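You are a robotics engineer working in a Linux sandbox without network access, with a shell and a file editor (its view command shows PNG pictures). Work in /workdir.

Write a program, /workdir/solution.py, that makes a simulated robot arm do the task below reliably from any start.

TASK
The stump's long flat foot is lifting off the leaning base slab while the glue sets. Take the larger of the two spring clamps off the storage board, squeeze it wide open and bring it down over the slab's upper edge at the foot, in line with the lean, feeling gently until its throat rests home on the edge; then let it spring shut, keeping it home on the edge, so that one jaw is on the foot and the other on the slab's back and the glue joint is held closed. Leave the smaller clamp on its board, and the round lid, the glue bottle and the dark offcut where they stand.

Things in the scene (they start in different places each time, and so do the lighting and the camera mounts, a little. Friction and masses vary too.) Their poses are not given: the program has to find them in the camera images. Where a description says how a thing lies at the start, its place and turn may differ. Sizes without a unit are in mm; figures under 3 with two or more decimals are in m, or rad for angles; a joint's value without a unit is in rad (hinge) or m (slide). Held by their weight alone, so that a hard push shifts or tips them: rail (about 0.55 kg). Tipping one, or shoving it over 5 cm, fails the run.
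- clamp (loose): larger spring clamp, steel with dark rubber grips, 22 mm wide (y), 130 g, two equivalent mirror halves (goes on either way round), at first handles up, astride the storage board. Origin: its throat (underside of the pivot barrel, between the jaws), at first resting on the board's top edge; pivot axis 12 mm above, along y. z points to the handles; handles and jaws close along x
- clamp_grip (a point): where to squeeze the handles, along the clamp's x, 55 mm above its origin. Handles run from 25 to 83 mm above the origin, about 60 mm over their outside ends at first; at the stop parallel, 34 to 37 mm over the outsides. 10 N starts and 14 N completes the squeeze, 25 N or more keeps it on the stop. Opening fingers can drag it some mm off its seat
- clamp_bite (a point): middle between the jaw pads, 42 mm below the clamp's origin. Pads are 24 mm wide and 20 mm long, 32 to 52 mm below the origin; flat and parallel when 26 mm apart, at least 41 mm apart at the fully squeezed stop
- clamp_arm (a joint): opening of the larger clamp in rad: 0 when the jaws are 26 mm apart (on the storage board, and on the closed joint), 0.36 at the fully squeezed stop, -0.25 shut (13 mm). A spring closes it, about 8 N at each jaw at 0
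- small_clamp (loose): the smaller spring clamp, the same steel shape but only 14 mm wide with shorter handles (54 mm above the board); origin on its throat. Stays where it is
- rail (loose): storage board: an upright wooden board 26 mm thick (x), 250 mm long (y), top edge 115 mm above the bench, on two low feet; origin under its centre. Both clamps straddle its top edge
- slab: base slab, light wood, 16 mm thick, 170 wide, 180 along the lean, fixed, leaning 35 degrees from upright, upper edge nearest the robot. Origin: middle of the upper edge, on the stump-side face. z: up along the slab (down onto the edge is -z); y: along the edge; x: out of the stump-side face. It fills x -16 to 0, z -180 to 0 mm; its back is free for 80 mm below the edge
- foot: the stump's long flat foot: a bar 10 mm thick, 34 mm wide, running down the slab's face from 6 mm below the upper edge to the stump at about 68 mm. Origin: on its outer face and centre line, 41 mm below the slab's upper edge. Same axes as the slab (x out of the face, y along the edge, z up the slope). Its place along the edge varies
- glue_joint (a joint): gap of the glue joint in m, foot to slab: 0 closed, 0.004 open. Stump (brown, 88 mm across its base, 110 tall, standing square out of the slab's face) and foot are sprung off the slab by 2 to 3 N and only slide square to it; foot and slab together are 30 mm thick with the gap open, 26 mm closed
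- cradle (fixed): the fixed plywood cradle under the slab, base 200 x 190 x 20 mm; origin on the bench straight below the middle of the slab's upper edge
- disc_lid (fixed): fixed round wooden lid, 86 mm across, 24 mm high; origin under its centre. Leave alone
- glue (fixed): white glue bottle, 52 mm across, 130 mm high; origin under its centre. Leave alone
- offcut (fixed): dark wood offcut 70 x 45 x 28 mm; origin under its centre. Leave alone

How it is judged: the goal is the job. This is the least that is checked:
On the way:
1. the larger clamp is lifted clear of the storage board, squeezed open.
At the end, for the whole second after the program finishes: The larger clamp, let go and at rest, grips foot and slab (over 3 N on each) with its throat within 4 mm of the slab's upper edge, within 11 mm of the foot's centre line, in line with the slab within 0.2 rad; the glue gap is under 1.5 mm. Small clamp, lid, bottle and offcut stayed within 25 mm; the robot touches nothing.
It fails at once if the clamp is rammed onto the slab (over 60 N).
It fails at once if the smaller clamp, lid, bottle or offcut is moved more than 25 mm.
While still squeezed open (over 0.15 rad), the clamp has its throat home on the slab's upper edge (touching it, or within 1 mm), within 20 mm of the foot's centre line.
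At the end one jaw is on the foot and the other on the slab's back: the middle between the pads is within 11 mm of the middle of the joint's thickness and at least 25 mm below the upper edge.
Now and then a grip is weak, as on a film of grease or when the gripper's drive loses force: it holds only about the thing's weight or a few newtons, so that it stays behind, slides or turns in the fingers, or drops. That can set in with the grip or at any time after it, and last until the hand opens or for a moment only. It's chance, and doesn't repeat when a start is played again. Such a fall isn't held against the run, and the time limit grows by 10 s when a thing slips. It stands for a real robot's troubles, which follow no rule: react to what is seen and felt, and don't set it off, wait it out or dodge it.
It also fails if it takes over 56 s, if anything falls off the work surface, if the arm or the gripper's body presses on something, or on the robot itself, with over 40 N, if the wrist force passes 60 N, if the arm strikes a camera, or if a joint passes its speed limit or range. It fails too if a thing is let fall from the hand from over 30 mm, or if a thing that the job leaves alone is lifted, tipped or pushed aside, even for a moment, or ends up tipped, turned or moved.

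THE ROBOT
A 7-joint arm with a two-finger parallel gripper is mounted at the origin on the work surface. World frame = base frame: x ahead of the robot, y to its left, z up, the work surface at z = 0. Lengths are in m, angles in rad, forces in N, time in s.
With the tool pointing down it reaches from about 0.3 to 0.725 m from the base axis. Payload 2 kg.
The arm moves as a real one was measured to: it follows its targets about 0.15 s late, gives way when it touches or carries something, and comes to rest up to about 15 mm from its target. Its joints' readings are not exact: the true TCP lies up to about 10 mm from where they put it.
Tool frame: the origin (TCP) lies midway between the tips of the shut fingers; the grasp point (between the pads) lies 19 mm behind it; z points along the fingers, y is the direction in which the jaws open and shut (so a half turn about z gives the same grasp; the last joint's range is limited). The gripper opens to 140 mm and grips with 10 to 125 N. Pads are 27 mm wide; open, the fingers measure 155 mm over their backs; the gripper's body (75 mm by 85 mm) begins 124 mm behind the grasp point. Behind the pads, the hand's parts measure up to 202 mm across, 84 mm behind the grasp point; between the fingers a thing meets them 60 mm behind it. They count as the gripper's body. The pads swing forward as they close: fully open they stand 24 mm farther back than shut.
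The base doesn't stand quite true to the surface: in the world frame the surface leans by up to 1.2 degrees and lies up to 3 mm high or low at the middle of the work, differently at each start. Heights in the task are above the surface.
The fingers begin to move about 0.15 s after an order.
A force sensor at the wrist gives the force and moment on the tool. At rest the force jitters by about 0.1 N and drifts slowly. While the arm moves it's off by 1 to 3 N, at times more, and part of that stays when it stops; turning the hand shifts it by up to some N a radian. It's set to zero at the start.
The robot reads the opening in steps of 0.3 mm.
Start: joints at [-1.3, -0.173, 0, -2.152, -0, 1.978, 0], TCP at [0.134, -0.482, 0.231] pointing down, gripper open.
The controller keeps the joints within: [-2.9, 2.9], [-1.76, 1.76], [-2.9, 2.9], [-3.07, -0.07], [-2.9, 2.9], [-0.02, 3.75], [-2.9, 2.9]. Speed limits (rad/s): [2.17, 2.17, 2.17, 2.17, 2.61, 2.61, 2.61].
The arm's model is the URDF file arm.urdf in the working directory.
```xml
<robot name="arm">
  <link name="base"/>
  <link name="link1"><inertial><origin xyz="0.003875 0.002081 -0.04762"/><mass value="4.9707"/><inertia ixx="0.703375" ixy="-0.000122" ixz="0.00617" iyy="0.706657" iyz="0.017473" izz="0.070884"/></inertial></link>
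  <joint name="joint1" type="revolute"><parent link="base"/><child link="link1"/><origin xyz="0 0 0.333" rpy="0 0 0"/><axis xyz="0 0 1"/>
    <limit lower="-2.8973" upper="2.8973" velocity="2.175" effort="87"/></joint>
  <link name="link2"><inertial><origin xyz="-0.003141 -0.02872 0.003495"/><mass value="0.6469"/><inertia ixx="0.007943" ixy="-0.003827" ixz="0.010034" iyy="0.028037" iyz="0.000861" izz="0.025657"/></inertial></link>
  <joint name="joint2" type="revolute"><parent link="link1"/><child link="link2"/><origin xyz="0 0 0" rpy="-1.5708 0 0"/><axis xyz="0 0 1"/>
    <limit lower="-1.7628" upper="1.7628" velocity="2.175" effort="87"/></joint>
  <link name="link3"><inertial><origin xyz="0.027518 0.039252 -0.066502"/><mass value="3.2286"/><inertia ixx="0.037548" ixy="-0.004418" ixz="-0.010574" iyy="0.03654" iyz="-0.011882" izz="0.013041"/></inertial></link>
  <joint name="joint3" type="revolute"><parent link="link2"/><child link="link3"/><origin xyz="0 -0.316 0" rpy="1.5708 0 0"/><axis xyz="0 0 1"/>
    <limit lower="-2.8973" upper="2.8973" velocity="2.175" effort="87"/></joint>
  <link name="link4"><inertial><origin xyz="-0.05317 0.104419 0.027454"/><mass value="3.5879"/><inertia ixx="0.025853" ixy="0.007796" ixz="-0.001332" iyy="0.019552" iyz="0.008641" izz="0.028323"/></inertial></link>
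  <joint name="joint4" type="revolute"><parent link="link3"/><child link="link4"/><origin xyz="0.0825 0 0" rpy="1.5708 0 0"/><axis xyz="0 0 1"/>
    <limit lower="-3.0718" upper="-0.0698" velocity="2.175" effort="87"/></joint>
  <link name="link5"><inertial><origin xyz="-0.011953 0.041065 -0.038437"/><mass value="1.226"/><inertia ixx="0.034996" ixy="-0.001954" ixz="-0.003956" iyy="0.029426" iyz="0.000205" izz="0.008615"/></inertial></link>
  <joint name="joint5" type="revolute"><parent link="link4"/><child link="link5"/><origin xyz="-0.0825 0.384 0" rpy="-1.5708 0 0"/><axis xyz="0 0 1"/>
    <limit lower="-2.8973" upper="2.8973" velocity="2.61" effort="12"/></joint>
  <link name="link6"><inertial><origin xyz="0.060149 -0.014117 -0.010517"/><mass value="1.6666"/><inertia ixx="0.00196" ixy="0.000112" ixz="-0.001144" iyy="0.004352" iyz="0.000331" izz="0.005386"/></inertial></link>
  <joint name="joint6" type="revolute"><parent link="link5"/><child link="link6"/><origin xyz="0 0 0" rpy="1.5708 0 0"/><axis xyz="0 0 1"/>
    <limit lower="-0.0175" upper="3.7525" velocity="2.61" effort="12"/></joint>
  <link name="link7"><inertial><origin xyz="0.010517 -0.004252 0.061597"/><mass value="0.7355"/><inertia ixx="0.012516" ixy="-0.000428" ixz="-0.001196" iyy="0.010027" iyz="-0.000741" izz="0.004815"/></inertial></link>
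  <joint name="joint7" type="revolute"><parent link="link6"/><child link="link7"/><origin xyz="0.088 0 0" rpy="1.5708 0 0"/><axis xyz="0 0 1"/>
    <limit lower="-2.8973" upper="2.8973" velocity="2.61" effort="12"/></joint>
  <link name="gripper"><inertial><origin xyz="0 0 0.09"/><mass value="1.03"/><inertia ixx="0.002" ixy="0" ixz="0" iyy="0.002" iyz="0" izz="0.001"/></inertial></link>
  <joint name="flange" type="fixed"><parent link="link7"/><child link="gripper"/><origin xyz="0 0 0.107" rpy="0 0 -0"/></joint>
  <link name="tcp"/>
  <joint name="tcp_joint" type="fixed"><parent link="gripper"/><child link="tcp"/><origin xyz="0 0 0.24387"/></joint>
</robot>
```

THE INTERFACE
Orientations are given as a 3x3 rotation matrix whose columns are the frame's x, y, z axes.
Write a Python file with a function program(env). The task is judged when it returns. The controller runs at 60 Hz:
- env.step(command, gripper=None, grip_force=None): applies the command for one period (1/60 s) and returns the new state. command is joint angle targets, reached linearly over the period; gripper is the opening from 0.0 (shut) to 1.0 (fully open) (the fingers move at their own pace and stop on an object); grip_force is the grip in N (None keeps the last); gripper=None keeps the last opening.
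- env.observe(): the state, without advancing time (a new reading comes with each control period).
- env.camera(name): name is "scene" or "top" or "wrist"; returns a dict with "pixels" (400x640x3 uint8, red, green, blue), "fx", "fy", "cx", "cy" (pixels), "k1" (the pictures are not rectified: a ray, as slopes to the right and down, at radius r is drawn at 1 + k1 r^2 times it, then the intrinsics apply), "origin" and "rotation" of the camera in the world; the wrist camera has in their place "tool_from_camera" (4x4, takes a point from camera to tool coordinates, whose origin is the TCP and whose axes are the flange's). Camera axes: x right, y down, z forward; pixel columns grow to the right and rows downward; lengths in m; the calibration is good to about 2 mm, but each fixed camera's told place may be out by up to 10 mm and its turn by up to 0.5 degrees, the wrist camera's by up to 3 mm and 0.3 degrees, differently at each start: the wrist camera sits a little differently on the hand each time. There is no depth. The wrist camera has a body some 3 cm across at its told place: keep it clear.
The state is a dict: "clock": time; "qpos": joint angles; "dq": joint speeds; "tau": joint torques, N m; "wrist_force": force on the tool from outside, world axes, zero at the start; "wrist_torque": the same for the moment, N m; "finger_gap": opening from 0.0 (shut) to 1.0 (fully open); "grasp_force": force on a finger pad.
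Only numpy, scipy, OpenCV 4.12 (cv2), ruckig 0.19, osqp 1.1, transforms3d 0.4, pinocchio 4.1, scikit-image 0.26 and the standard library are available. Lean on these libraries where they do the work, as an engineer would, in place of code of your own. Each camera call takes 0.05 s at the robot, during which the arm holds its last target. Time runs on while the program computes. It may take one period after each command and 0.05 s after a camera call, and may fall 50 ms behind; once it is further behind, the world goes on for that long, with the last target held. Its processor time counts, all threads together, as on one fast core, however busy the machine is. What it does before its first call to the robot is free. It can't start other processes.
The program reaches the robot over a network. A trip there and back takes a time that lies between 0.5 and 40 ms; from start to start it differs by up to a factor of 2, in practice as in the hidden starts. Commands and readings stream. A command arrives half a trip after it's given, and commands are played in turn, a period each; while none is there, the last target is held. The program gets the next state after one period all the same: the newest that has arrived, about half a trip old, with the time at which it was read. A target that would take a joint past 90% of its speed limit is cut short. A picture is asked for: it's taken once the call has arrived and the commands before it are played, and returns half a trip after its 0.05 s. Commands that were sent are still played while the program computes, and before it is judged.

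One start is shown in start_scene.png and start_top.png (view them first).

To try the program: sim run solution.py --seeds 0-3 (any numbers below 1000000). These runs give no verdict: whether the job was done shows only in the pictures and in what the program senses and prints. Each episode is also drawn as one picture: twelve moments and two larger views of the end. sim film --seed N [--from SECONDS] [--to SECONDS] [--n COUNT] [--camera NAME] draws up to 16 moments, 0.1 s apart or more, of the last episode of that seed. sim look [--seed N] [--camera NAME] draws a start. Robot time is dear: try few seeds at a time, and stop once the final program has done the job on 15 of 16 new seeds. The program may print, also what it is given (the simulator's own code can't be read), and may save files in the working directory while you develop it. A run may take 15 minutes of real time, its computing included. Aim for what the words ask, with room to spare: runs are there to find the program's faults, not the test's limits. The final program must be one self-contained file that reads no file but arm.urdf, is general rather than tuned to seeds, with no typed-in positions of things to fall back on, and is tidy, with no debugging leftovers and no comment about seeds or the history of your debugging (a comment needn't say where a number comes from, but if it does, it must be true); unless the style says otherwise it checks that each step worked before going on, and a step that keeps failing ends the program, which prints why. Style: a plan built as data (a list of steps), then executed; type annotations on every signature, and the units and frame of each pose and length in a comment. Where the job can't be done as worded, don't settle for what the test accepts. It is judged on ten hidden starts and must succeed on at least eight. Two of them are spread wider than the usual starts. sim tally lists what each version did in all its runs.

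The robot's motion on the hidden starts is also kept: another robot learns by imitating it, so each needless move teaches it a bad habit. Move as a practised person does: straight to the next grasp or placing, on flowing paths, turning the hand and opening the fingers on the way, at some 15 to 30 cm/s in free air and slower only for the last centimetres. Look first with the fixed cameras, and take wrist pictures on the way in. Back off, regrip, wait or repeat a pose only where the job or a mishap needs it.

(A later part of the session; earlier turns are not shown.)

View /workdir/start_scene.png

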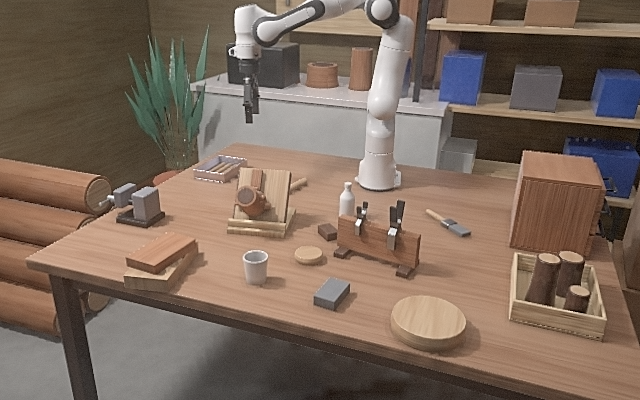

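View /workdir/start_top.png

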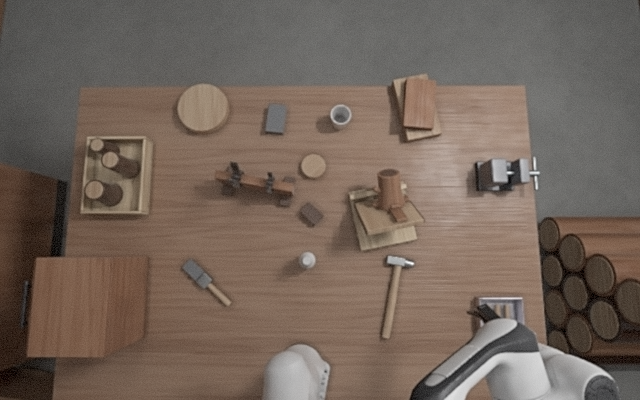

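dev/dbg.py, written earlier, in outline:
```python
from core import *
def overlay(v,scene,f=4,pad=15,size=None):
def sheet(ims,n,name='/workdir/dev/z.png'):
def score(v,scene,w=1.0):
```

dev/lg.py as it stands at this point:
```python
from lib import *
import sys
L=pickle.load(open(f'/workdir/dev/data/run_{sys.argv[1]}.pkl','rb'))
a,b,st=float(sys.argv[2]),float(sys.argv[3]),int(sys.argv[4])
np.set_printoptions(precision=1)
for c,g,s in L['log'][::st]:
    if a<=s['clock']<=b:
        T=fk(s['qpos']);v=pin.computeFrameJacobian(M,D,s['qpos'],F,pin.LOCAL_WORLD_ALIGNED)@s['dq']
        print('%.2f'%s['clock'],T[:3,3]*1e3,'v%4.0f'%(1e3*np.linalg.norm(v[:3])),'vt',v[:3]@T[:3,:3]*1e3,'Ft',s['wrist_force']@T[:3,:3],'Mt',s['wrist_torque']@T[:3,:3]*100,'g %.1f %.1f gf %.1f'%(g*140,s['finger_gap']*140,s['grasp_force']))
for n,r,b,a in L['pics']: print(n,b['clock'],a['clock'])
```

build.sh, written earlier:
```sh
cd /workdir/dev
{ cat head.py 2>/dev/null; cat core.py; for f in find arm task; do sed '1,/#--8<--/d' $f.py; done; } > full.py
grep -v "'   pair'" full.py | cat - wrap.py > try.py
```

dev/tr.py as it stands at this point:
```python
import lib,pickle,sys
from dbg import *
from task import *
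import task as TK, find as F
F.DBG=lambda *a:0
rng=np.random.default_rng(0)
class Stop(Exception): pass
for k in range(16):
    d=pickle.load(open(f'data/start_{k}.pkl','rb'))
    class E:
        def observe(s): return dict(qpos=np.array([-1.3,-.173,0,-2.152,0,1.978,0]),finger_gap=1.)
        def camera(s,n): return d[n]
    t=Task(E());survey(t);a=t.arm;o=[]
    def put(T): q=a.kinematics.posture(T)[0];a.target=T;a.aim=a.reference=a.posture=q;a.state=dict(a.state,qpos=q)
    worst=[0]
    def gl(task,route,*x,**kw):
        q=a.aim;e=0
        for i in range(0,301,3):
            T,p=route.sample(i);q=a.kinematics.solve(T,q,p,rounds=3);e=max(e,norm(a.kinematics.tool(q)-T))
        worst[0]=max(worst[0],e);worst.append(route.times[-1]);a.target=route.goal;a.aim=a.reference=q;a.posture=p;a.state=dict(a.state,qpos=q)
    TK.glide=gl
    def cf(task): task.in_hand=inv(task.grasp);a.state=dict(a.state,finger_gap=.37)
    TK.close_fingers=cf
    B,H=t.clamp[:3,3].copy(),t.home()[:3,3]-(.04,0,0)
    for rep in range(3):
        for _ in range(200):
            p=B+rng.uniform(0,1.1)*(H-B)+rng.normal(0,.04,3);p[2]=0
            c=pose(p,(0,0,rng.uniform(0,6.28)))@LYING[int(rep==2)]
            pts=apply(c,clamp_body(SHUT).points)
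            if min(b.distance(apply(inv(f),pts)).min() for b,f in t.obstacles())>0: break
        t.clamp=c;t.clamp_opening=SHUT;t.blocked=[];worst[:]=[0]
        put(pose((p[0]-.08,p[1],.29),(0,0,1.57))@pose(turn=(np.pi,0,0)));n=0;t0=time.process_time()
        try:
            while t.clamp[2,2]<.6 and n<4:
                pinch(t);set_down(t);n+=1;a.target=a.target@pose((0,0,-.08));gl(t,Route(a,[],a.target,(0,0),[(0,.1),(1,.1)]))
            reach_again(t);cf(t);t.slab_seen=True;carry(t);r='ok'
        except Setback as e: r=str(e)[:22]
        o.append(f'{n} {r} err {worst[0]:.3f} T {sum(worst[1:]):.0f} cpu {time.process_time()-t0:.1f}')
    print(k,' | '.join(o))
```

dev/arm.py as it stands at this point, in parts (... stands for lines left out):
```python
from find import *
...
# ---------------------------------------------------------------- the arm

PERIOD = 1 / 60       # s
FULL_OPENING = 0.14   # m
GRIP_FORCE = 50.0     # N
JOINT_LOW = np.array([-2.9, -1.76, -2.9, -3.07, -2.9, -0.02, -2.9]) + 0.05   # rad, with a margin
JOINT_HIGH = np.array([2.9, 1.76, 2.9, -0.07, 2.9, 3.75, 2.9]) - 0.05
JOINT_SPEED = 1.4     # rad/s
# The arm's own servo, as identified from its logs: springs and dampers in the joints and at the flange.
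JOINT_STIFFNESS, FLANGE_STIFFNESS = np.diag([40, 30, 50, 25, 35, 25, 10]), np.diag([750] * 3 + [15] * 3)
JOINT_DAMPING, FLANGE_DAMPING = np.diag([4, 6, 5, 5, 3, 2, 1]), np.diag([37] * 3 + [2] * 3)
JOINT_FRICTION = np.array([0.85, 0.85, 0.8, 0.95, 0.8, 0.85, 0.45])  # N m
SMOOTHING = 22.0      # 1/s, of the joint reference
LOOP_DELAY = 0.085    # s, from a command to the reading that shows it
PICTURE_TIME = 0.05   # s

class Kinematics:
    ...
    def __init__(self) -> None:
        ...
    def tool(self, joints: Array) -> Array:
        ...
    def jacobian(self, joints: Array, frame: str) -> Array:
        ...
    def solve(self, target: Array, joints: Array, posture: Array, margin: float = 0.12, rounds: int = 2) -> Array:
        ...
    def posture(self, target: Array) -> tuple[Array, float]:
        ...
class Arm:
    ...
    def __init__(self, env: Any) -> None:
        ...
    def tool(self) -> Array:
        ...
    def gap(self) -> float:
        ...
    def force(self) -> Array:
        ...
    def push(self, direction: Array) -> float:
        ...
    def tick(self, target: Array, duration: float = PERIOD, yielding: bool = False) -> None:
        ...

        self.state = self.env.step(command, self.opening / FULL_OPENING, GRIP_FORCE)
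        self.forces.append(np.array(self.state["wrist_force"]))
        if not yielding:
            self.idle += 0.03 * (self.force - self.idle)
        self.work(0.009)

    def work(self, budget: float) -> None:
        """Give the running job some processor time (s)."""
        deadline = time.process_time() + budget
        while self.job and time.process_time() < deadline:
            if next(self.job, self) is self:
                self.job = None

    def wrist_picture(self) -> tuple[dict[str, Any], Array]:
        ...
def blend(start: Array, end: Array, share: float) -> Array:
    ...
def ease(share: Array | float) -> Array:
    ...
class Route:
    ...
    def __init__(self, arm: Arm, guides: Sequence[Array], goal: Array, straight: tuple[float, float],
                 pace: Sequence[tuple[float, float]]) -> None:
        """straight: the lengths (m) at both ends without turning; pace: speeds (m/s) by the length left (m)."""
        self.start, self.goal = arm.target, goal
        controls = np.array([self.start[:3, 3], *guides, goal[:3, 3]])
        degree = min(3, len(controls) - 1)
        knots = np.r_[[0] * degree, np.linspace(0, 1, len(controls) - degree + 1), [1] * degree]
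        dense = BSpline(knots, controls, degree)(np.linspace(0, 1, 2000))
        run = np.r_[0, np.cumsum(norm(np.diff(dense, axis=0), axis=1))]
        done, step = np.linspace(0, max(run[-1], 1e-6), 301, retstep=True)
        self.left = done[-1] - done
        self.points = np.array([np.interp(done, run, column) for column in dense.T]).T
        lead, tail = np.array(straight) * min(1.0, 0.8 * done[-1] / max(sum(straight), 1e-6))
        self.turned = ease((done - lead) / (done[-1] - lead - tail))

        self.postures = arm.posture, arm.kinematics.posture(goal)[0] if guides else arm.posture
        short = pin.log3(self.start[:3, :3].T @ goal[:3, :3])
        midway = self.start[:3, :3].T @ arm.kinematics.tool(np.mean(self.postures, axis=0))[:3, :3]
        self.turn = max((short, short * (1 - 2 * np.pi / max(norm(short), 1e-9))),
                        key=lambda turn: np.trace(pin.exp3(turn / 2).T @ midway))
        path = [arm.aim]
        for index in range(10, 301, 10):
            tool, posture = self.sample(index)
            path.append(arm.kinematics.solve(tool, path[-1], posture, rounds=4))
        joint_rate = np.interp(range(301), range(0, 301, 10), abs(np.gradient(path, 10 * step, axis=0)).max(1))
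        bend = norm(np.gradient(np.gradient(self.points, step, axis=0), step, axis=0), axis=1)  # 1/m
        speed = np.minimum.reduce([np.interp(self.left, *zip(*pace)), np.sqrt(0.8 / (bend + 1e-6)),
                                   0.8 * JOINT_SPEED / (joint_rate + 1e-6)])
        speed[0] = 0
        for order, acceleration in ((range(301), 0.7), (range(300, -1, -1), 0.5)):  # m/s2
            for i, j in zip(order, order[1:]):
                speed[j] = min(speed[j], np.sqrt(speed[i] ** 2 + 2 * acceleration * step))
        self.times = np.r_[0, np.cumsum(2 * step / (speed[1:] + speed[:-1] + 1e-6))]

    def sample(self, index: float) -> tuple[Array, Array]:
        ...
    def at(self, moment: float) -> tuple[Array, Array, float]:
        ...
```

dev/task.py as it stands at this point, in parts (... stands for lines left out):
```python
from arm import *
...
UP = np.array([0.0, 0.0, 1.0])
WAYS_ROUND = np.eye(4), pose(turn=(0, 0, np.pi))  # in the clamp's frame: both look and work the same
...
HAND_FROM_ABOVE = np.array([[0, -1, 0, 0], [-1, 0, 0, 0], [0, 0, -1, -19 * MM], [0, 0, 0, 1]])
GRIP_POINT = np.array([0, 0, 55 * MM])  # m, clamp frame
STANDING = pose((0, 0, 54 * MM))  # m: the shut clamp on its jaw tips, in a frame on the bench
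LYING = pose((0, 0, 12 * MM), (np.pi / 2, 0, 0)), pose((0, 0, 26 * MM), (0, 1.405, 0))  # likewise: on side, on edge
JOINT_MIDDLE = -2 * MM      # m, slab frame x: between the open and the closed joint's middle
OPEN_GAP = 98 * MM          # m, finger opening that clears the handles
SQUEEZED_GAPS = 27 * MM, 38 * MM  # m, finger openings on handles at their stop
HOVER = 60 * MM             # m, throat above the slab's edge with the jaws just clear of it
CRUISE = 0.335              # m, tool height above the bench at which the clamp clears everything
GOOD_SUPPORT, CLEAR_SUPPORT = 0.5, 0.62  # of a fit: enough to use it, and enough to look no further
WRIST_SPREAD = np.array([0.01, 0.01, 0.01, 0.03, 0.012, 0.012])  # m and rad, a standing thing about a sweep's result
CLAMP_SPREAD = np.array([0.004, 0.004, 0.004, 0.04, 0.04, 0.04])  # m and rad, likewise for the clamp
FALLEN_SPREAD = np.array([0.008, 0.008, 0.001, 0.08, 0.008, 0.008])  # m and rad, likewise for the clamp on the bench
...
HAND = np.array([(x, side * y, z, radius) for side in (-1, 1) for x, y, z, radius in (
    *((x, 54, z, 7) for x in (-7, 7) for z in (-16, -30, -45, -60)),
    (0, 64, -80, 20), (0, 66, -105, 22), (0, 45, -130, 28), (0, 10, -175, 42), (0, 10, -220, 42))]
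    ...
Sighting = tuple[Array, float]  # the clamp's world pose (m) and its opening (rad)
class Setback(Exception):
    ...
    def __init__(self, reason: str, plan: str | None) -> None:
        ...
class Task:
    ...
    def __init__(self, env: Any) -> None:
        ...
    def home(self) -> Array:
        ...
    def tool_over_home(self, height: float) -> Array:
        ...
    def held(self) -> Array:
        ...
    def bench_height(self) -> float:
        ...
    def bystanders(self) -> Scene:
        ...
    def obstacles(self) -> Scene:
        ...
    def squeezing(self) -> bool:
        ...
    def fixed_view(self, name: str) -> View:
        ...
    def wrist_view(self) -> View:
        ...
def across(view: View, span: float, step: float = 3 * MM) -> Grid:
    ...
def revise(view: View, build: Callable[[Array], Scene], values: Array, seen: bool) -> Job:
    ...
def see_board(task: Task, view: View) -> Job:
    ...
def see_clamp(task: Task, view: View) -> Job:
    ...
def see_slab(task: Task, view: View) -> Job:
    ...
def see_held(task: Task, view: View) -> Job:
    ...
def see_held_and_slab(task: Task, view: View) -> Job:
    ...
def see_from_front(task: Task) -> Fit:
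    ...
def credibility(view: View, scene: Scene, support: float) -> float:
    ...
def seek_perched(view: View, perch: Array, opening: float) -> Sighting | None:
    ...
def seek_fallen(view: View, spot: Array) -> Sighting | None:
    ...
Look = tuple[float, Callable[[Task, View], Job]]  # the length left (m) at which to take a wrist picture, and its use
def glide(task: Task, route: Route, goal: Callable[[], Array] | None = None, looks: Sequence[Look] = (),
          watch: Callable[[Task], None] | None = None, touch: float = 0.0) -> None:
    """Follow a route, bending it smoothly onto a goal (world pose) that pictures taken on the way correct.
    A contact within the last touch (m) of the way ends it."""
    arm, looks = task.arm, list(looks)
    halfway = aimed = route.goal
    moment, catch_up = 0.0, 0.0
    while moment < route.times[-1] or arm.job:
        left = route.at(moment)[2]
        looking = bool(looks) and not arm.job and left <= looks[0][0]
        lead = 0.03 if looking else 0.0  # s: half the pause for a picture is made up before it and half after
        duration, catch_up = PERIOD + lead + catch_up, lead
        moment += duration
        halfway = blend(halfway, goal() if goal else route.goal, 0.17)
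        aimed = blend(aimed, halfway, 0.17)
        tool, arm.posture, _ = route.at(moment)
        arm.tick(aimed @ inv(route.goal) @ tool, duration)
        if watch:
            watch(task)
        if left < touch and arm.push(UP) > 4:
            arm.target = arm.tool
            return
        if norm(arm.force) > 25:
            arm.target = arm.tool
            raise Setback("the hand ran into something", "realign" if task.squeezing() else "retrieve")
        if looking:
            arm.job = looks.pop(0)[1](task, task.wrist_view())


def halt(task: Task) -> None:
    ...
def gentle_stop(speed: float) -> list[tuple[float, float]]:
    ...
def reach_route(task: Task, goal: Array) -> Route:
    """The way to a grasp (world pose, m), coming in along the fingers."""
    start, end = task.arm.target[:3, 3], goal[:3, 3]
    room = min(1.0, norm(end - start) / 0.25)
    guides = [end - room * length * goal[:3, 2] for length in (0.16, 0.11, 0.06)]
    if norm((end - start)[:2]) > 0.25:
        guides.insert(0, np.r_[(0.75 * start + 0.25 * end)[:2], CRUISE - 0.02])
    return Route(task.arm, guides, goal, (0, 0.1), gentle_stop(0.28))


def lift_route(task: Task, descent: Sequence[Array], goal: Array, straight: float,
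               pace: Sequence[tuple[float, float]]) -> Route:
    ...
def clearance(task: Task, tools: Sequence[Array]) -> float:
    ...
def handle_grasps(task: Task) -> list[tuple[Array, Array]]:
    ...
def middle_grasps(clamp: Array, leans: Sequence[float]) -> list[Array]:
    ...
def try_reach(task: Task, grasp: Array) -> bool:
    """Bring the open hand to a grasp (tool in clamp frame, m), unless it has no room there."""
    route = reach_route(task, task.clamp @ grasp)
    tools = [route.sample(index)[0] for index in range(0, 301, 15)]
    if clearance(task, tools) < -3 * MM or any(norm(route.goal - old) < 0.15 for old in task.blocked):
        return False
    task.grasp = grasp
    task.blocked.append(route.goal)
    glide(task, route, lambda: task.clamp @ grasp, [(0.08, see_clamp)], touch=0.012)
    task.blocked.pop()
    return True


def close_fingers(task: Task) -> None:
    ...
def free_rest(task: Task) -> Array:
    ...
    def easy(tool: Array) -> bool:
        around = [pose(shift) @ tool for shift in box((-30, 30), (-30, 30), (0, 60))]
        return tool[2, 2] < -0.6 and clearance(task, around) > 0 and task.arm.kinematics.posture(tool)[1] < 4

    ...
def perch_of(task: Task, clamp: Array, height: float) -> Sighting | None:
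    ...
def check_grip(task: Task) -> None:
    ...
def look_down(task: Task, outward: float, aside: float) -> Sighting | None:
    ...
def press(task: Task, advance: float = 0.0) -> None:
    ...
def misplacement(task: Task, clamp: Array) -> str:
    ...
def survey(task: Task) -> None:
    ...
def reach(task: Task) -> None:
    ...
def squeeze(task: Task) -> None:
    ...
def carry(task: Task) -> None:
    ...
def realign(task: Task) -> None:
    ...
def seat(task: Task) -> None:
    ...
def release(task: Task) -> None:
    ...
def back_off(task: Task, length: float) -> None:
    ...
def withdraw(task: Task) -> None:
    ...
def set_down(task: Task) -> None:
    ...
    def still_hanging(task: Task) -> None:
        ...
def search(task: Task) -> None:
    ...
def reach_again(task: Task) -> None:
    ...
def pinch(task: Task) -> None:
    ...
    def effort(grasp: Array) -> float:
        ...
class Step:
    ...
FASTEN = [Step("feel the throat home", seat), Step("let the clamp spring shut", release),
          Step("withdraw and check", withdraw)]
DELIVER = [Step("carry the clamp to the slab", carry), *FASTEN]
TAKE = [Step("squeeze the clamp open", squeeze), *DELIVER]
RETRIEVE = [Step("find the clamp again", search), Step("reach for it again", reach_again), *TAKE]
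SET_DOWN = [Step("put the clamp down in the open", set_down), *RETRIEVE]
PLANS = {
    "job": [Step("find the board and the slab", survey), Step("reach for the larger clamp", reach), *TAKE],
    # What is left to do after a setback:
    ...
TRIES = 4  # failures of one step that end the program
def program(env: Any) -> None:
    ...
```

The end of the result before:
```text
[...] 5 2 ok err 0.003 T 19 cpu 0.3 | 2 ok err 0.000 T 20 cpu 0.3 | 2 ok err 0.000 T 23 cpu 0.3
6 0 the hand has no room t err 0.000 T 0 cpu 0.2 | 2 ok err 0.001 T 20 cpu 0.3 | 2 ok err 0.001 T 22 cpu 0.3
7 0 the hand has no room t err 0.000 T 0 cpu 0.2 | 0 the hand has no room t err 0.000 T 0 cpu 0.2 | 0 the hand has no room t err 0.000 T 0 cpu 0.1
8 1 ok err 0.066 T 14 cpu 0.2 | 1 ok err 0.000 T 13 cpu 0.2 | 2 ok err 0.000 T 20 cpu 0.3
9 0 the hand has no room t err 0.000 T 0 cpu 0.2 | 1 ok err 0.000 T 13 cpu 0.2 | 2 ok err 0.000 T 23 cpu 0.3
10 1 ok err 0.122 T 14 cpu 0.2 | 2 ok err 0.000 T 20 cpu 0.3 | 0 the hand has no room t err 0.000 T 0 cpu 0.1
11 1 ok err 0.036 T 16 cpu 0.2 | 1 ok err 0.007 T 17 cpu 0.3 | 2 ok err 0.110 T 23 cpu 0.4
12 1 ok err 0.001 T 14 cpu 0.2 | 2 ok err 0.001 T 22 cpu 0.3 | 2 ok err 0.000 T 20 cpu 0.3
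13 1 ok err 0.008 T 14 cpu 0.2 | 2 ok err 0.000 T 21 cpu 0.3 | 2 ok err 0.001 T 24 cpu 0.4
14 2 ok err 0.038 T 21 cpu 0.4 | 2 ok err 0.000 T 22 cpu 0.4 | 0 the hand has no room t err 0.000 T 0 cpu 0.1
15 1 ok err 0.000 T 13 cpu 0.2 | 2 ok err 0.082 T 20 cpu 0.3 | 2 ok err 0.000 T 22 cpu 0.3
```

```bash
cd /workdir/dev; export OMP_NUM_THREADS=1 OPENBLAS_NUM_THREADS=1; python - <<'E'
s=open('tr.py').read()
s=s.replace("e=max(e,norm(a.kinematics.tool(q)-T))","e=max(e,norm(a.kinematics.tool(q)-T));R.append((norm(a.kinematics.tool(q)-T),i,round(1e3*norm((a.kinematics.tool(q)-T)[:3,3])),q.round(1)))")
s=s.replace("q=a.aim;e=0","q=a.aim;e=0;R=[]").replace("        worst[0]=max","        if e>.02: print('    ',sys._getframe(1).f_code.co_name,max(R,key=lambda r:r[0])[1:],'end %.3f'%R[-1][0])\n        worst[0]=max")
open('tr.py','w').write(s)
E
python tr.py | grep '    '
```

```text
     try_reach (198, 57, array([ 0.4,  1.1, -0.3, -0.8, -0.2,  1.2, -0.7])) end 0.000
     set_down (90, 103, array([ 0.5,  1. , -0.4, -0.8, -0.2,  1.1, -0.8])) end 0.000
     try_reach (198, 38, array([ 0.2,  1. , -0.2, -0.8, -0.1,  1.3, -0.7])) end 0.000
     set_down (90, 76, array([ 0.3,  0.9, -0.3, -0.8, -0.1,  1.1, -0.7])) end 0.000
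     set_down (93, 46, array([ 0.3,  0.9, -0.2, -0.8, -0. ,  1. , -0.4])) end 0.000
     try_reach (198, 64, array([ 0.5,  1.1, -0.2, -0.7,  0. ,  1.1, -0.3])) end 0.000
     set_down (99, 115, array([ 0.5,  1. , -0.2, -0.8, -0. ,  1. , -0.3])) end 0.000
     try_reach (189, 65, array([-0.1,  1. ,  0.3, -0.8,  0.2,  1.2,  0.6])) end 0.000
     set_down (117, 96, array([-0.1,  0.9,  0.4, -0.8,  0.2,  1.1,  0.7])) end 0.000
     set_down (102, 58, array([ 0.5,  0.9, -0.3, -0.8, -0.1,  1. , -0.4])) end 0.000
     try_reach (198, 71, array([-0.1,  1. ,  0.1, -0.8, -0.1,  1.1, -0. ])) end 0.000
     set_down (99, 118, array([-0.1,  0.9,  0.1, -0.8, -0. ,  1. ,  0.1])) end 0.000
     <module> (39, 26, array([ 0. ,  1.1, -0.4, -0.7, -0.2,  1.2,  2.4])) end 0.033
     try_reach (0, 26, array([ 0. ,  1.1, -0.4, -0.7, -0.2,  1.2,  2.4])) end 0.000
     try_reach (102, 20, array([-0.7,  1.1,  0.2, -0.8,  0.1,  1.3,  0.5])) end 0.000
     set_down (99, 96, array([-0.8,  1. ,  0.3, -0.7,  0.1,  1.1,  0.5])) end 0.000
     <module> (75, 22, array([ 0. ,  1.1, -0.4, -0.8, -0.2,  1.3,  2.4])) end 0.027
     set_down (102, 30, array([-1.5,  0.9,  0.3, -0.8,  0.3,  1.2,  0.8])) end 0.000
     set_down (117, 48, array([ 0.4,  0.9, -0.3, -0.7, -0.3,  1.1, -0.7])) end 0.000
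```

```bash
cd /workdir/dev; export OMP_NUM_THREADS=1 OPENBLAS_NUM_THREADS=1; python - <<'E'
def rep(a,b):
    global s
    assert s.count(a)>=1,a
    s=s.replace(a,b)
s=open('arm.py').read()
rep('''        path = [arm.aim]
''','''        path, self.miss = [arm.aim], 0.0  # rad, and m: how far the arm falls short of the path
''')
rep('''posture, rounds=4))
''','''posture, rounds=4))
            self.miss = max(self.miss, norm((arm.kinematics.tool(path[-1]) - tool)[:3, 3]))
''')
open('arm.py','w').write(s)
s=open('task.py').read()
rep('''    if clearance(task, tools) < -3 * MM or any(norm(route.goal - old) < 0.15 for old in task.blocked):
''','''    tried = any(norm(route.goal - blocked) < 0.15 for blocked in task.blocked)
    if tried or route.miss > 5 * MM or clearance(task, tools) < -3 * MM:
''')
rep("unless it has no room there.","unless it cannot get there.")
open('task.py','w').write(s)
E
python tr.py | cut -c1-150; sh build.sh; cd ..; sim run dev/try.py --seeds 9
```

```text
0 0 the hand has no room t err 0.000 T 0 cpu 0.2 | 2 ok err 0.000 T 20 cpu 0.3 | 1 ok err 0.000 T 13 cpu 0.2
1 2 ok err 0.000 T 22 cpu 0.3 | 2 ok err 0.000 T 21 cpu 0.3 | 2 ok err 0.001 T 20 cpu 0.3
     set_down (93, 46, array([ 0.3,  0.9, -0.2, -0.8, -0. ,  1. , -0.4])) end 0.000
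2 2 ok err 0.000 T 21 cpu 0.3 | 0 the hand has no room t err 0.000 T 0 cpu 0.1 | 1 ok err 0.051 T 15 cpu 0.2
     set_down (93, 99, array([ 0.8,  1. , -0.3, -0.8, -0.1,  1.1, -0.6])) end 0.000
3 2 ok err 0.119 T 19 cpu 0.3 | 2 ok err 0.000 T 20 cpu 0.3 | 0 the hand has no room t err 0.000 T 0 cpu 0.1
4 1 ok err 0.009 T 16 cpu 0.2 | 1 ok err 0.000 T 14 cpu 0.2 | 2 ok err 0.002 T 24 cpu 0.3
5 2 ok err 0.003 T 19 cpu 0.3 | 2 ok err 0.000 T 20 cpu 0.3 | 2 ok err 0.000 T 23 cpu 0.3
6 0 the hand has no room t err 0.000 T 0 cpu 0.2 | 2 ok err 0.001 T 20 cpu 0.3 | 2 ok err 0.001 T 22 cpu 0.3
7 0 the hand has no room t err 0.000 T 0 cpu 0.2 | 0 the hand has no room t err 0.000 T 0 cpu 0.2 | 0 the hand has no room t err 0.000 T 0 cpu 0.1
     set_down (102, 58, array([ 0.5,  0.9, -0.3, -0.8, -0.1,  1. , -0.4])) end 0.000
8 1 ok err 0.066 T 14 cpu 0.2 | 1 ok err 0.000 T 13 cpu 0.2 | 2 ok err 0.000 T 20 cpu 0.3
9 0 the hand has no room t err 0.000 T 0 cpu 0.2 | 1 ok err 0.000 T 13 cpu 0.2 | 2 ok err 0.000 T 23 cpu 0.3
10 4 the clamp is lying dow err 0.000 T 23 cpu 0.5 | 2 ok err 0.000 T 20 cpu 0.3 | 0 the hand has no room t err 0.000 T 0 cpu 0.1
     <module> (39, 26, array([ 0. ,  1.1, -0.4, -0.7, -0.2,  1.2,  2.4])) end 0.033
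     set_down (120, 18, array([-0.4,  0.9,  0.3, -0.8,  0.4,  1.2,  0.7])) end 0.000
11 1 the hand cannot get at err 0.036 T 9 cpu 0.2 | 2 ok err 0.028 T 21 cpu 0.6 | 4 the clamp is lying dow err 0.000 T 24 cpu 0.6
12 1 ok err 0.001 T 14 cpu 0.2 | 2 ok err 0.001 T 22 cpu 0.3 | 2 ok err 0.000 T 20 cpu 0.3
13 1 ok err 0.008 T 14 cpu 0.2 | 2 ok err 0.000 T 21 cpu 0.3 | 2 ok err 0.001 T 24 cpu 0.4
     set_down (102, 30, array([-1.5,  0.9,  0.3, -0.8,  0.3,  1.2,  0.8])) end 0.000
14 2 ok err 0.038 T 21 cpu 0.4 | 2 ok err 0.000 T 22 cpu 0.5 | 0 the hand has no room t err 0.000 T 0 cpu 0.1
     set_down (117, 48, array([ 0.4,  0.9, -0.3, -0.7, -0.3,  1.1, -0.7])) end 0.000
15 1 ok err 0.000 T 13 cpu 0.2 | 2 ok err 0.082 T 20 cpu 0.3 | 2 ok err 0.000 T 22 cpu 0.4
seed 9: ran (38.1 s, 2.56 s of it while the program computed)
  peaks (forces smoothed over 0.04 s; joint_speed as a share of its limit): {'wrist_N': 44.42, 'joint_speed': 0.78}
  printed:
       3.82 board_scene 0.68 [0.4872 0.2461 0.0012] d [  7.  -12.5   1.2 -22.4 -21.7   7.8  -1.   -1.7]
       4.47 board_scene 0.69 [0.4852 0.2494 0.0013] d [-2.   3.3  0.1  2.3 -3.9 -1.8  0.3 -0.7]
       5.75 squeeze [ 0.2  0.   0.   1.6 -1.4  0.5] F [-0.1 -0.3 -0.6] gap 31.6
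       FAULT 7.65
    8.2 s, carry the clamp to the slab: the clamp slipped
       10.40 fallen 0.59 [ 0.5223 -0.2934  0.0003] d [1637.2   -2.8   10.1]
       10.40 fallen 0.58 [ 0.5217 -0.2913  0.0002] d [1701.3   -1.3    3.6]
       10.40 fallen 0.45 [ 0.5457 -0.2801  0.0006] d [3400.6    8.7   -0.7]
       10.40 fallen 0.46 [ 0.501  -0.2791  0.0004] d [2839.3    6.2   -5.4]
    10.5 s, reach for it again: the clamp is lying down
       13.39 clamp-0.25 0.63 [ 0.5236 -0.2828  0.0262] d [  10.1   -5.9  -32.9 1438.2   38.7   64.4]
       19.91 clamp-0.25 0.63 [ 0.4686 -0.2765  0.0123] d [  0.1 -76.4   3.7 -76.3   7.  -19.9]
    20.0 s, reach for it again: the clamp is lying down
       21.07 clamp-0.25 0.64 [ 0.4631 -0.2766  0.0097] d [  -6.8  -69.7   20.9 -327.1   -8.9  -32.7]
    21.9 s, take the clamp by its middle: the hand ran into something
    22.4 s, find the clamp again: the hand ran into something
       24.02 clamp-0.25 0.51 [ 0.4622 -0.2769  0.0126] d [  26.9  -15.9   34.6 -945.5  -15.5   32.5]
       27.26 fallen 0.73 [ 0.4664 -0.2837  0.0004] d [533.9 -11.4  -8.5]
       27.26 fallen 0.64 [ 0.4647 -0.2817 -0.0007] d [527.7  -4.6  -9.6]
       27.26 fallen 0.43 [ 0.4362 -0.2448  0.0008] d [5187.2    4.1   -0.2]
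       27.26 fallen 0.55 [ 0.4446 -0.2671  0.0003] d [1947.1  -18.4   -1.6]
    27.3 s, reach for it again: the clamp is lying down
       29.61 clamp-0.25 0.65 [ 0.4683 -0.2769  0.0125] d [  5.5 -99.3  -6.3 -52.1  -0.  -22.6]
       36.33 clamp-0.25 0.62 [ 0.4663 -0.2735  0.0127] d [ -0.3 -75.1  -0.  -75.9  22.7 -26. ]
    36.4 s, reach for it again: the clamp is lying down
    Giving up at 'reach for it again', try 4: the clamp is lying down.
    saved 26
seed 9 drawn, picture: /workdir/pics/film_45_9.png
1 run
```

```bash
cd /workdir/dev; python - <<'E'
import pickle
from dbg import *
L=pickle.load(open('data/run_26.pkl','rb'))
sheet([L['pics'][i][1]['pixels'][...,::-1] for i in (5,6,7,8,9,11)],3);print(L['marks'])
E
python lg.py 26 21.2 22.8 3 | cut -c1-170 | head -34; cd ..; sim film --seed 9 --from 14 --to 23 --n 16 --camera wrist
```

View /workdir/dev/z.png

```text
[('survey', 0), ('reach', 0), ('squeeze', 5.2333), ('carry', 5.75), ('search', 8.4833), ('reach_again', 10.4), ('pinch', 11.6), ('set_down', 14.775), ('search', 18.575), ('reach_again', 19.9083), ('pinch', 20.3167), ('search', 22.1917), ('search', 22.6583), ('reach_again', 27.2583), ('pinch', 28.3833), ('set_down', 31.0083), ('search', 34.9583), ('reach_again', 36.325)]
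21.23 [ 471.7 -276.2   72.6] v  12 vt [ 2.9  2.9 11.1] Ft [0.9 0.5 2.1] Mt [  3.4 119.5  -2.9] g 98.0 97.9 gf 0.0
21.27 [ 471.5 -276.3   72.7] v  14 vt [ -0.3   2.3 -13.8] Ft [-0.1  0.4  1.2] Mt [ -0.6 113.7  -2.2] g 98.0 97.9 gf 0.0
21.32 [ 471.7 -276.6   73.2] v   4 vt [ 1.1  0.4 -4.2] Ft [ 0.8  0.2 -1.7] Mt [  4.9 121.   -2.4] g 98.0 97.9 gf 0.0
21.38 [ 470.9 -276.1   72.4] v  51 vt [ 1.8 11.  49.8] Ft [-0.   1.8 -1.7] Mt [ -3.  117.   -1.3] g 98.0 97.9 gf 0.0
21.43 [ 470.4 -275.4   69.4] v  80 vt [ 34.3 -12.9  71.1] Ft [-0.1  1.1 -2.5] Mt [  4.3 135.2  -0.9] g 98.0 97.9 gf 0.0
21.48 [ 470.1 -274.4   65.3] v  92 vt [ 63.5 -30.4  59.8] Ft [0.4 1.8 2.6] Mt [ -2.3 135.    1.6] g 98.0 97.9 gf 0.0
21.52 [ 470.2 -273.9   61.7] v  67 vt [29.4 17.4 58.1] Ft [2.2 1.8 6.2] Mt [ -8.4 158.8  -1.9] g 98.0 97.9 gf 0.0
21.57 [ 472.5 -275.2   60.4] v  92 vt [ 44.5 -45.9 -65.8] Ft [2.7 0.3 0.1] Mt [ 10.1 171.6  -1.9] g 98.0 97.9 gf 0.0
21.62 [ 474.  -276.1   61.2] v  20 vt [-17.4  10.1  -2.6] Ft [-0.4 -0.5 -2.3] Mt [ 20.  151.2  -2.7] g 98.0 97.9 gf 0.0
21.68 [ 471.1 -274.3   60.1] v 130 vt [-25.4  46.6 118.9] Ft [-2.6  0.1 -5.2] Mt [ 14.  130.5  -3.4] g 98.0 97.9 gf 0.0
21.73 [ 465.4 -270.5   54.1] v 235 vt [ 31.7  57.  225.8] Ft [-1.1 -0.3 -3.1] Mt [  8.  131.8  -2.5] g 98.0 97.9 gf 0.0
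21.77 [ 458.7 -265.8   43.3] v 305 vt [ 83.3  50.7 289.3] Ft [-1.3  0.3 -1.8] Mt [  9.2 151.7  -2.1] g 98.0 97.9 gf 0.0
21.82 [ 451.7 -260.3   30.2] v 329 vt [ 99.4  42.1 310.5] Ft [-1.1 -0.4 -2.4] Mt [ 11.1 176.   -1.8] g 98.0 97.9 gf 0.0
21.88 [ 444.6 -254.2   17.2] v 313 vt [ 85.2  37.  299.2] Ft [ 1.2 -1.2  1. ] Mt [ 12.6 189.9  -1.8] g 98.0 97.9 gf 0.0
21.93 [ 437.3 -247.7    5.7] v 287 vt [ 65.8  35.2 276.9] Ft [ 0.5 -0.6  1.4] Mt [ 18.2 191.3  -2.2] g 98.0 97.9 gf 0.0
21.98 [ 435.1 -245.4    4.2] v  74 vt [-44.3  59.    1.4] Ft [-7. -0. -7.] Mt [109.1  38.3 -15.8] g 98.0 98.1 gf 2.2
22.02 [ 435.7 -249.6    6. ] v 184 vt [  89.4    3.2 -160.5] Ft [ 3.2  0.8 10. ] Mt [-19.  183.6   0.6] g 98.0 97.9 gf 0.1
22.07 [ 443.  -259.1    9.2] v 306 vt [  57.6  -34.9 -299. ] Ft [4.1 0.9 2.2] Mt [  2.  219.   -1.3] g 98.0 97.9 gf 0.0
22.12 [ 450.7 -268.2   17.3] v 274 vt [ -21.3  -29.8 -271.1] Ft [ 1.   1.  -3.4] Mt [  3.1 188.8  -3.8] g 98.0 97.9 gf 0.0
22.18 [ 455.3 -273.    26.1] v 178 vt [ -79.8  -22.5 -157.2] Ft [-2.1  2.3 -4.2] Mt [ -9.1 154.6  -2.7] g 98.0 97.9 gf 0.0
22.23 [ 457.1 -273.5   31.4] v  54 vt [-35.3 -30.3 -27.1] Ft [-3.1  1.2 -4. ] Mt [ -4.9 121.8  -4.8] g 98.0 97.9 gf 0.0
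22.27 [ 457.9 -271.1   29.5] v 148 vt [ 51.1 -52.  128.7] Ft [-5.1  2.3 -5.6] Mt [ -2.3 112.5  -4.5] g 98.0 97.9 gf 0.0
22.32 [ 456.8 -265.5   19.6] v 301 vt [ 95.1 -33.3 283.5] Ft [-3.   1.1 -1.7] Mt [ 23.1 158.8  -3.1] g 98.0 97.9 gf 0.0
22.38 [ 452.1 -257.9    7.4] v 307 vt [ 41.   28.  302.7] Ft [ 0.2 -1.8  0.9] Mt [ 39.7 204.4  -3.1] g 98.0 97.9 gf 0.0
22.43 [ 448.4 -254.7    2.8] v  93 vt [-28.4  20.4 -86.6] Ft [-2.6 -4.5 -8.4] Mt [166.8  66.2  -0. ] g 98.0 98.1 gf 3.5
22.48 [ 447.4 -256.9    5.1] v  54 vt [  3.6  49.7 -20.6] Ft [ 0.4 -0.2 -2.2] Mt [ 15.9 184.2  -2.7] g 98.0 97.9 gf 0.0
22.52 [ 446.3 -258.     4.7] v  88 vt [ 86.8 -14.2   5.7] Ft [-2.8  2.  -0.5] Mt [-28.7 124.4  -2.2] g 98.0 97.9 gf 0.0
22.57 [ 447.1 -258.3    3.1] v  21 vt [-11.4   3.5 -17.3] Ft [-4.4  3.1 -6.4] Mt [-89.7  -4.7  -4.7] g 98.0 98.1 gf 4.9
22.62 [ 448.  -258.8    3.4] v  29 vt [ 13.1 -23.  -12.1] Ft [-3.   2.7 -0.8] Mt [-59.1  66.1   5.7] g 98.0 98.1 gf 1.4
22.68 [ 448.7 -258.7    3.2] v   6 vt [0.1 1.4 5.5] Ft [-3.8  3.9 -2.3] Mt [-133.6   26.9    7.6] g 98.0 98.1 gf 2.5
22.73 [ 448.5 -258.7    3. ] v   3 vt [-0.7 -0.1 -3. ] Ft [-4.5  3.7 -5.4] Mt [-98.   -5.1   1.5] g 98.0 98.1 gf 4.2
22.77 [ 448.6 -258.8    3.1] v   3 vt [ 0.4 -2.4 -1.3] Ft [-4.4  3.6 -2.4] Mt [-87.  18.  -5.] g 98.0 98.1 gf 2.7
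top 0.0 0.0583
scene 0.0583 0.1167
picture: /workdir/pics/part_2_9.png
```

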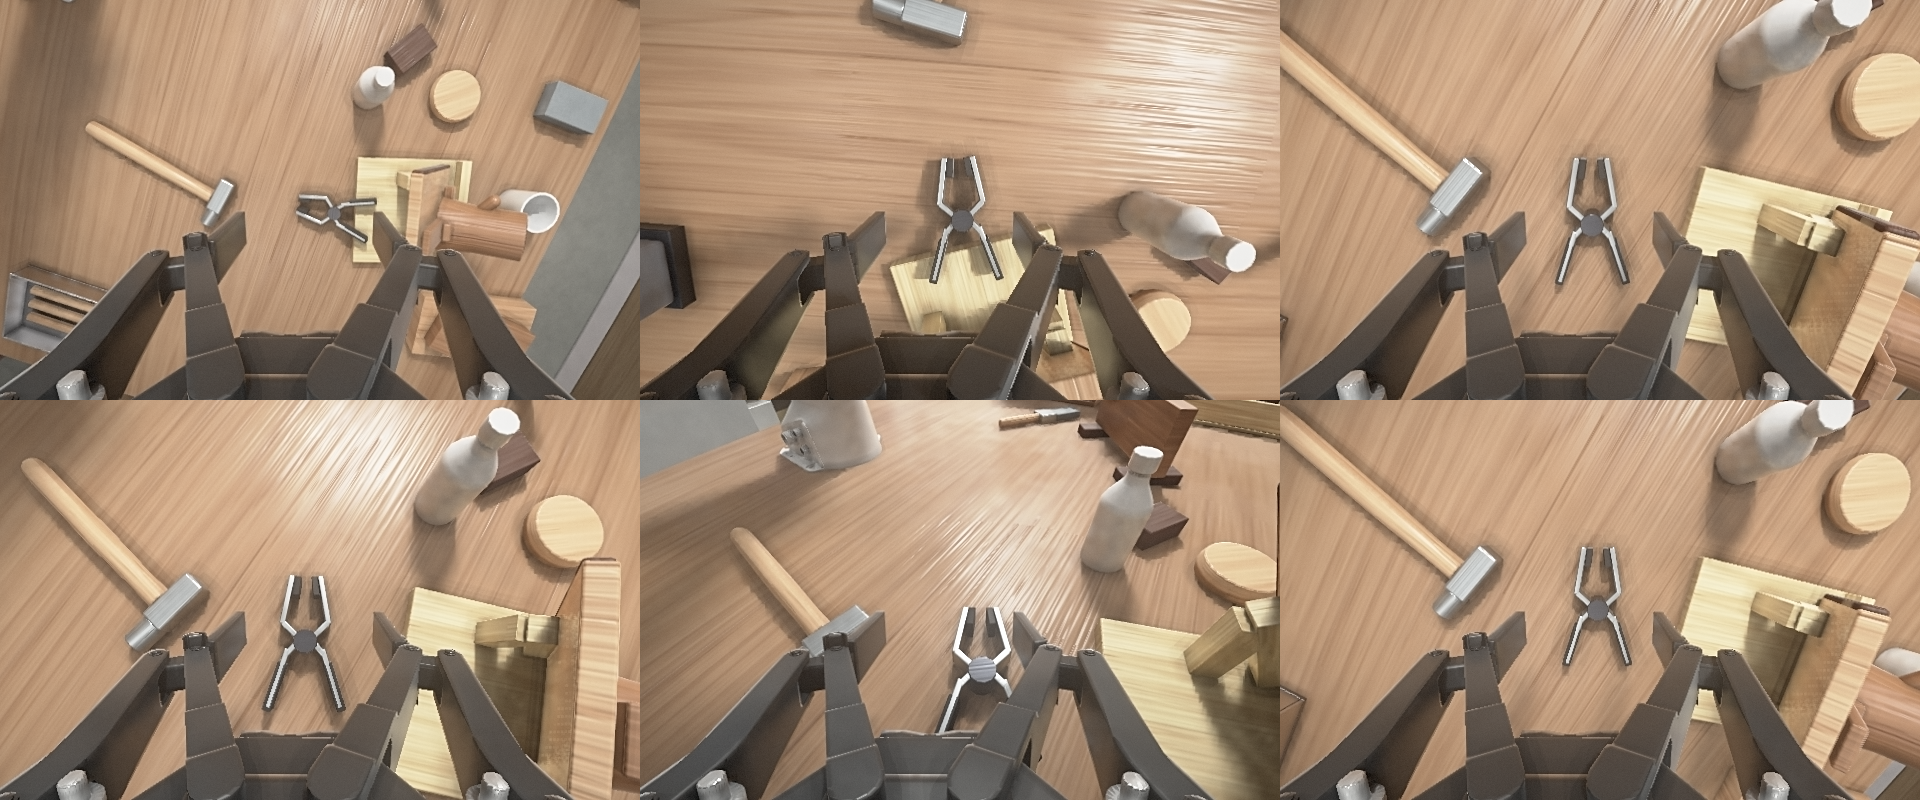

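```bash
cd /workdir/dev; export OMP_NUM_THREADS=1 OPENBLAS_NUM_THREADS=1; cat fake.py ta.py; python - <<'E'
def rep(a,b):
    global s
    assert s.count(a)>=1,a
    s=s.replace(a,b)
s=open('arm.py').read()
rep('''    def work(self''','''    def stop(self, shift: Array) -> None:
        """Forget the motion under way, and aim at where the tool is, moved by a shift (m, world)."""
        self.aim = self.reference = np.array(self.state["qpos"], float)
        self.speed, self.trim = np.zeros((2, 7))
        self.history = deque([np.r_[0.0, self.reference, self.speed]], 12)
        self.target = pose(shift) @ self.tool

    def work(self''')
rep('''        bend = norm(''','''        joint_rate = np.maximum(joint_rate, 0.8 * norm(self.turn) * np.gradient(self.turned, step))  # rad/m
        bend = norm(''')
rep('''        speed[0] = 0
        for order, acceleration in ((range(301), 0.7), (range(300, -1, -1), 0.5)):  # m/s2
            for i, j in zip(order, order[1:]):
                speed[j] = min(speed[j], np.sqrt(speed[i] ** 2 + 2 * acceleration * step))
''','''        speed[0] = 0
        for order, acceleration in ((range(301), 0.7), (range(300, -1, -1), 0.5)):  # m/s2
            for i, j in zip(order, order[1:]):
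                gain = min(acceleration, JOINT_ACCELERATION / (joint_rate[j] + 1e-6))
                speed[j] = min(speed[j], np.sqrt(speed[i] ** 2 + 2 * gain * step))
''')
rep("JOINT_SPEED = 1.4     # rad/s\n","JOINT_SPEED = 1.4     # rad/s\nJOINT_ACCELERATION = 3.0  # rad/s2\n")
open('arm.py','w').write(s)
s=open('task.py').read()
rep('''            arm.target = arm.tool
            return
''','''            return arm.stop(np.zeros(3))
''')
rep('''            arm.target = arm.tool
            raise Setback("the hand ran''','''            arm.stop(0.01 * arm.force / norm(arm.force))
            raise Setback("the hand ran''')
rep('''    room = min(1.0, norm(end - start) / 0.25)
''','''    turn = norm(pin.log3(task.arm.target[:3, :3].T @ goal[:3, :3]))
    room = min(1.0, norm(end - start) / 0.25 + turn)
''')
rep("return Route(task.arm, guides, goal, (0, 0.1), gentle_stop(0.28))","return Route(task.arm, guides, goal, (0, 0.1 * room), gentle_stop(0.28))")
rep('''        around = [pose(shift) @ tool for shift in box((-30, 30), (-30, 30), (0, 60))]
        return tool[2, 2] < -0.6 and clearance(task, around) > 0 and task.arm.kinematics.posture(tool)[1] < 4
''','''        ends = tool, tool @ pose((0, 0, -0.16))
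        around = [pose(shift) @ end for end in ends for shift in box((-30, 30), (-30, 30), [0])]
        return (tool[2, 2] < -0.6 and clearance(task, around) > 0
                and all(task.arm.kinematics.posture(end)[1] < 4 for end in ends))
''')
open('task.py','w').write(s)
E
```

```text
import numpy as np, pinocchio as pin, lib
from collections import deque
P0=np.r_[4.,.01, .2,.2,.2,.1,.05,.05,.05, 1.1,1.2,1,1,.85,.85,.5, np.zeros(7), np.zeros(7)+.05, 1,1]
try: P0=np.load('/workdir/dev/fakeP.npy')
except: pass
GF=lib.M.getFrameId('gripper')
class Fake:
    def __init__(s,rng=None,P=P0,q=None):
        P=P.copy()
        if rng is not None:
            P[0]+=rng.uniform(-.7,1.2);P[9:16]*=rng.uniform(.75,1.3,7);P[16:23]=rng.normal(0,1,7)*[.05,.6,.1,.5,.1,.1,.02]
        s.P=P;s.q=np.array([-1.3,-.173,0,-2.152,0,1.978,0.]) if q is None else np.array(q);s.v=np.zeros(7);s.t=0;s.c=deque([s.q.copy()]*10,10);s.cf=s.q.copy()
        s.log=[];s.D=lib.M.createData();s.f=np.zeros(7)
    def observe(s): return dict(clock=s.t,qpos=s.q.copy(),dq=s.v.copy(),wrist_force=np.zeros(3),finger_gap=.5)
    def camera(s,n):
        for i in range(4): s.step(s.last)
    def step(s,c,g=None,f=None):
        s.last=c;P=s.P;lim=.9*np.array([2.17]*4+[2.61]*3)/60;s.c.append(s.c[-1]+np.clip(c-s.c[-1],-lim,lim));n=3;h=1/60/n
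        J=pin.computeFrameJacobian(lib.M,s.D,s.q,GF,pin.LOCAL_WORLD_ALIGNED)
        K=P[30]*(np.diag([40,30,50,25,35,25,10])+J.T@np.diag([750]*3+[15]*3)@J);Dm=P[31]*(np.diag([4,6,5,5,3,2,1])+J.T@np.diag([37]*3+[2]*3)@J)+np.diag(P[23:30])
        Mm=pin.crba(lib.M,s.D,s.q)+np.diag(abs(P[2:9]));A=np.linalg.inv(Mm+h*Dm);f=s.f;fr=abs(P[9:16])
        cor=pin.nonLinearEffects(lib.M,s.D,s.q,s.v).copy()-pin.computeGeneralizedGravity(lib.M,s.D,s.q)
        for i in range(n):
            u=8+(i+1)/n-max(P[0],0.01);k=int(u);cc=s.c[k]+(s.c[k+1]-s.c[k])*(u-k)
            s.cf=s.cf+(cc-s.cf)*h/(h+abs(P[1]))
            v=A@(Mm@s.v+h*(K@(s.cf-s.q)+P[16:23]+f-cor))
            for _ in range(2):
              for j in range(7):
                nf=min(max(f[j]-v[j]/A[j,j]/h,-fr[j]),fr[j]);v+=A[:,j]*(h*(nf-f[j]));f[j]=nf
            s.v=v;s.q=s.q+h*v
        s.t+=1/60;s.log.append(np.r_[s.q,s.v]);return s.observe()
import os,lib,sys;os.chdir('/workdir')
from arm import *
import arm as A
from fake import Fake
G=np.eye(4);G[:3,:3]=[[0,-1,0],[-1,0,0],[0,0,-1]];G[2,3]=.036
def one(k,gains=None,lead=.03,verbose=False):
    if gains is not None: A.GAINS[:]=gains
    rng=np.random.default_rng(k)
    side=rng.choice([-1,1])
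    while 1:
        s=np.array([rng.uniform(.35,.65),side*rng.uniform(.08,.36)]);c=np.array([rng.uniform(.38,.68),-side*rng.uniform(.05,.42)])
        if .43<norm(s)<.7 and .38<norm(c)<.76:break
    ys,yc=rng.uniform(-.55,.55),rng.uniform(-.9,.9)
    C=pose((*c,.115),(0,0,yc))@G;S=pose((*s,0),(0,0,ys))@SLAB_ON_CRADLE@G
    e=Fake(rng);a=Arm(e);up=np.array([0,0,1.]);out=[]
    def cost(H):
        (q1,c1),(q2,c2)=a.kinematics.posture(C@H),a.kinematics.posture(S@H);return c1+c2+.3*(norm(q1-a.reference)**2+norm(q2-q1)**2)
    H=min((np.eye(4),pose(turn=(0,0,np.pi))),key=cost);C=C@H;S=S@H
    n=-S[:3,2];p=C[:3,3];g=S[:3,3];tc=0
    for R,T,looks in((lambda:Route(a,[a.target[:3,3]+(p-a.target[:3,3])*.25+up*.12,p+up*.16,p+up*.11,p+up*.06],C,(0,.1),[(0,0),(.001,.03),(.03,.09),(.1,.17),(.2,.29)]),C,[.16,.07]),
               (lambda:Route(a,[p+up*.05,p+up*.1,p+up*.19,g+n*.14+up*.02,g+n*.1,g+n*.06],S,(.07,.1),[(0,.025),(.012,.025),(.03,.06),(.09,.07),(.2,.29)]),S,[.15,.085])):
        t0=time.process_time();r=R();tc=time.process_time()-t0;t=0;e1=[];du=PERIOD
        while t<r.times[-1]:
            lk=bool(looks) and r.at(t)[2]<looks[0];du+=lk*lead
            t+=du;P,a.posture,l=r.at(t);a.tick(P,du);du=PERIOD+lk*lead
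            if lk: looks.pop(0);e.camera('w');a.state=e.observe()
            if l<.05:
                d=inv(T)@a.tool@pose((0,0,.08*(T is S)));e1.append(norm(d[:2,3]))
        for i in range(20):a.tick(T)
        out+=[t,max(e1)*1e3,norm((inv(T)@a.tool)[:3,3])*1e3]
    L=np.array(e.log);X=np.array([lib.fk(q)[:3,3] for q in L[::3,:7]]);acc=np.diff(X,2,axis=0)*400;jerk=np.sqrt((np.diff(acc,axis=0)**2).sum(1).mean())*20
    if verbose: print(np.round([*s,ys,*c,yc],2),np.round(out,1),'v',abs(L[:,7:]).max().round(2),'lim',np.minimum(L[:,:7]-JOINT_LOW,JOINT_HIGH-L[:,:7]).min().round(2),a.reference.round(1),round(jerk,1),round(tc,3))
    return out+[jerk]
if __name__=='__main__':
    for k in range(40): one(k,verbose=True)
```

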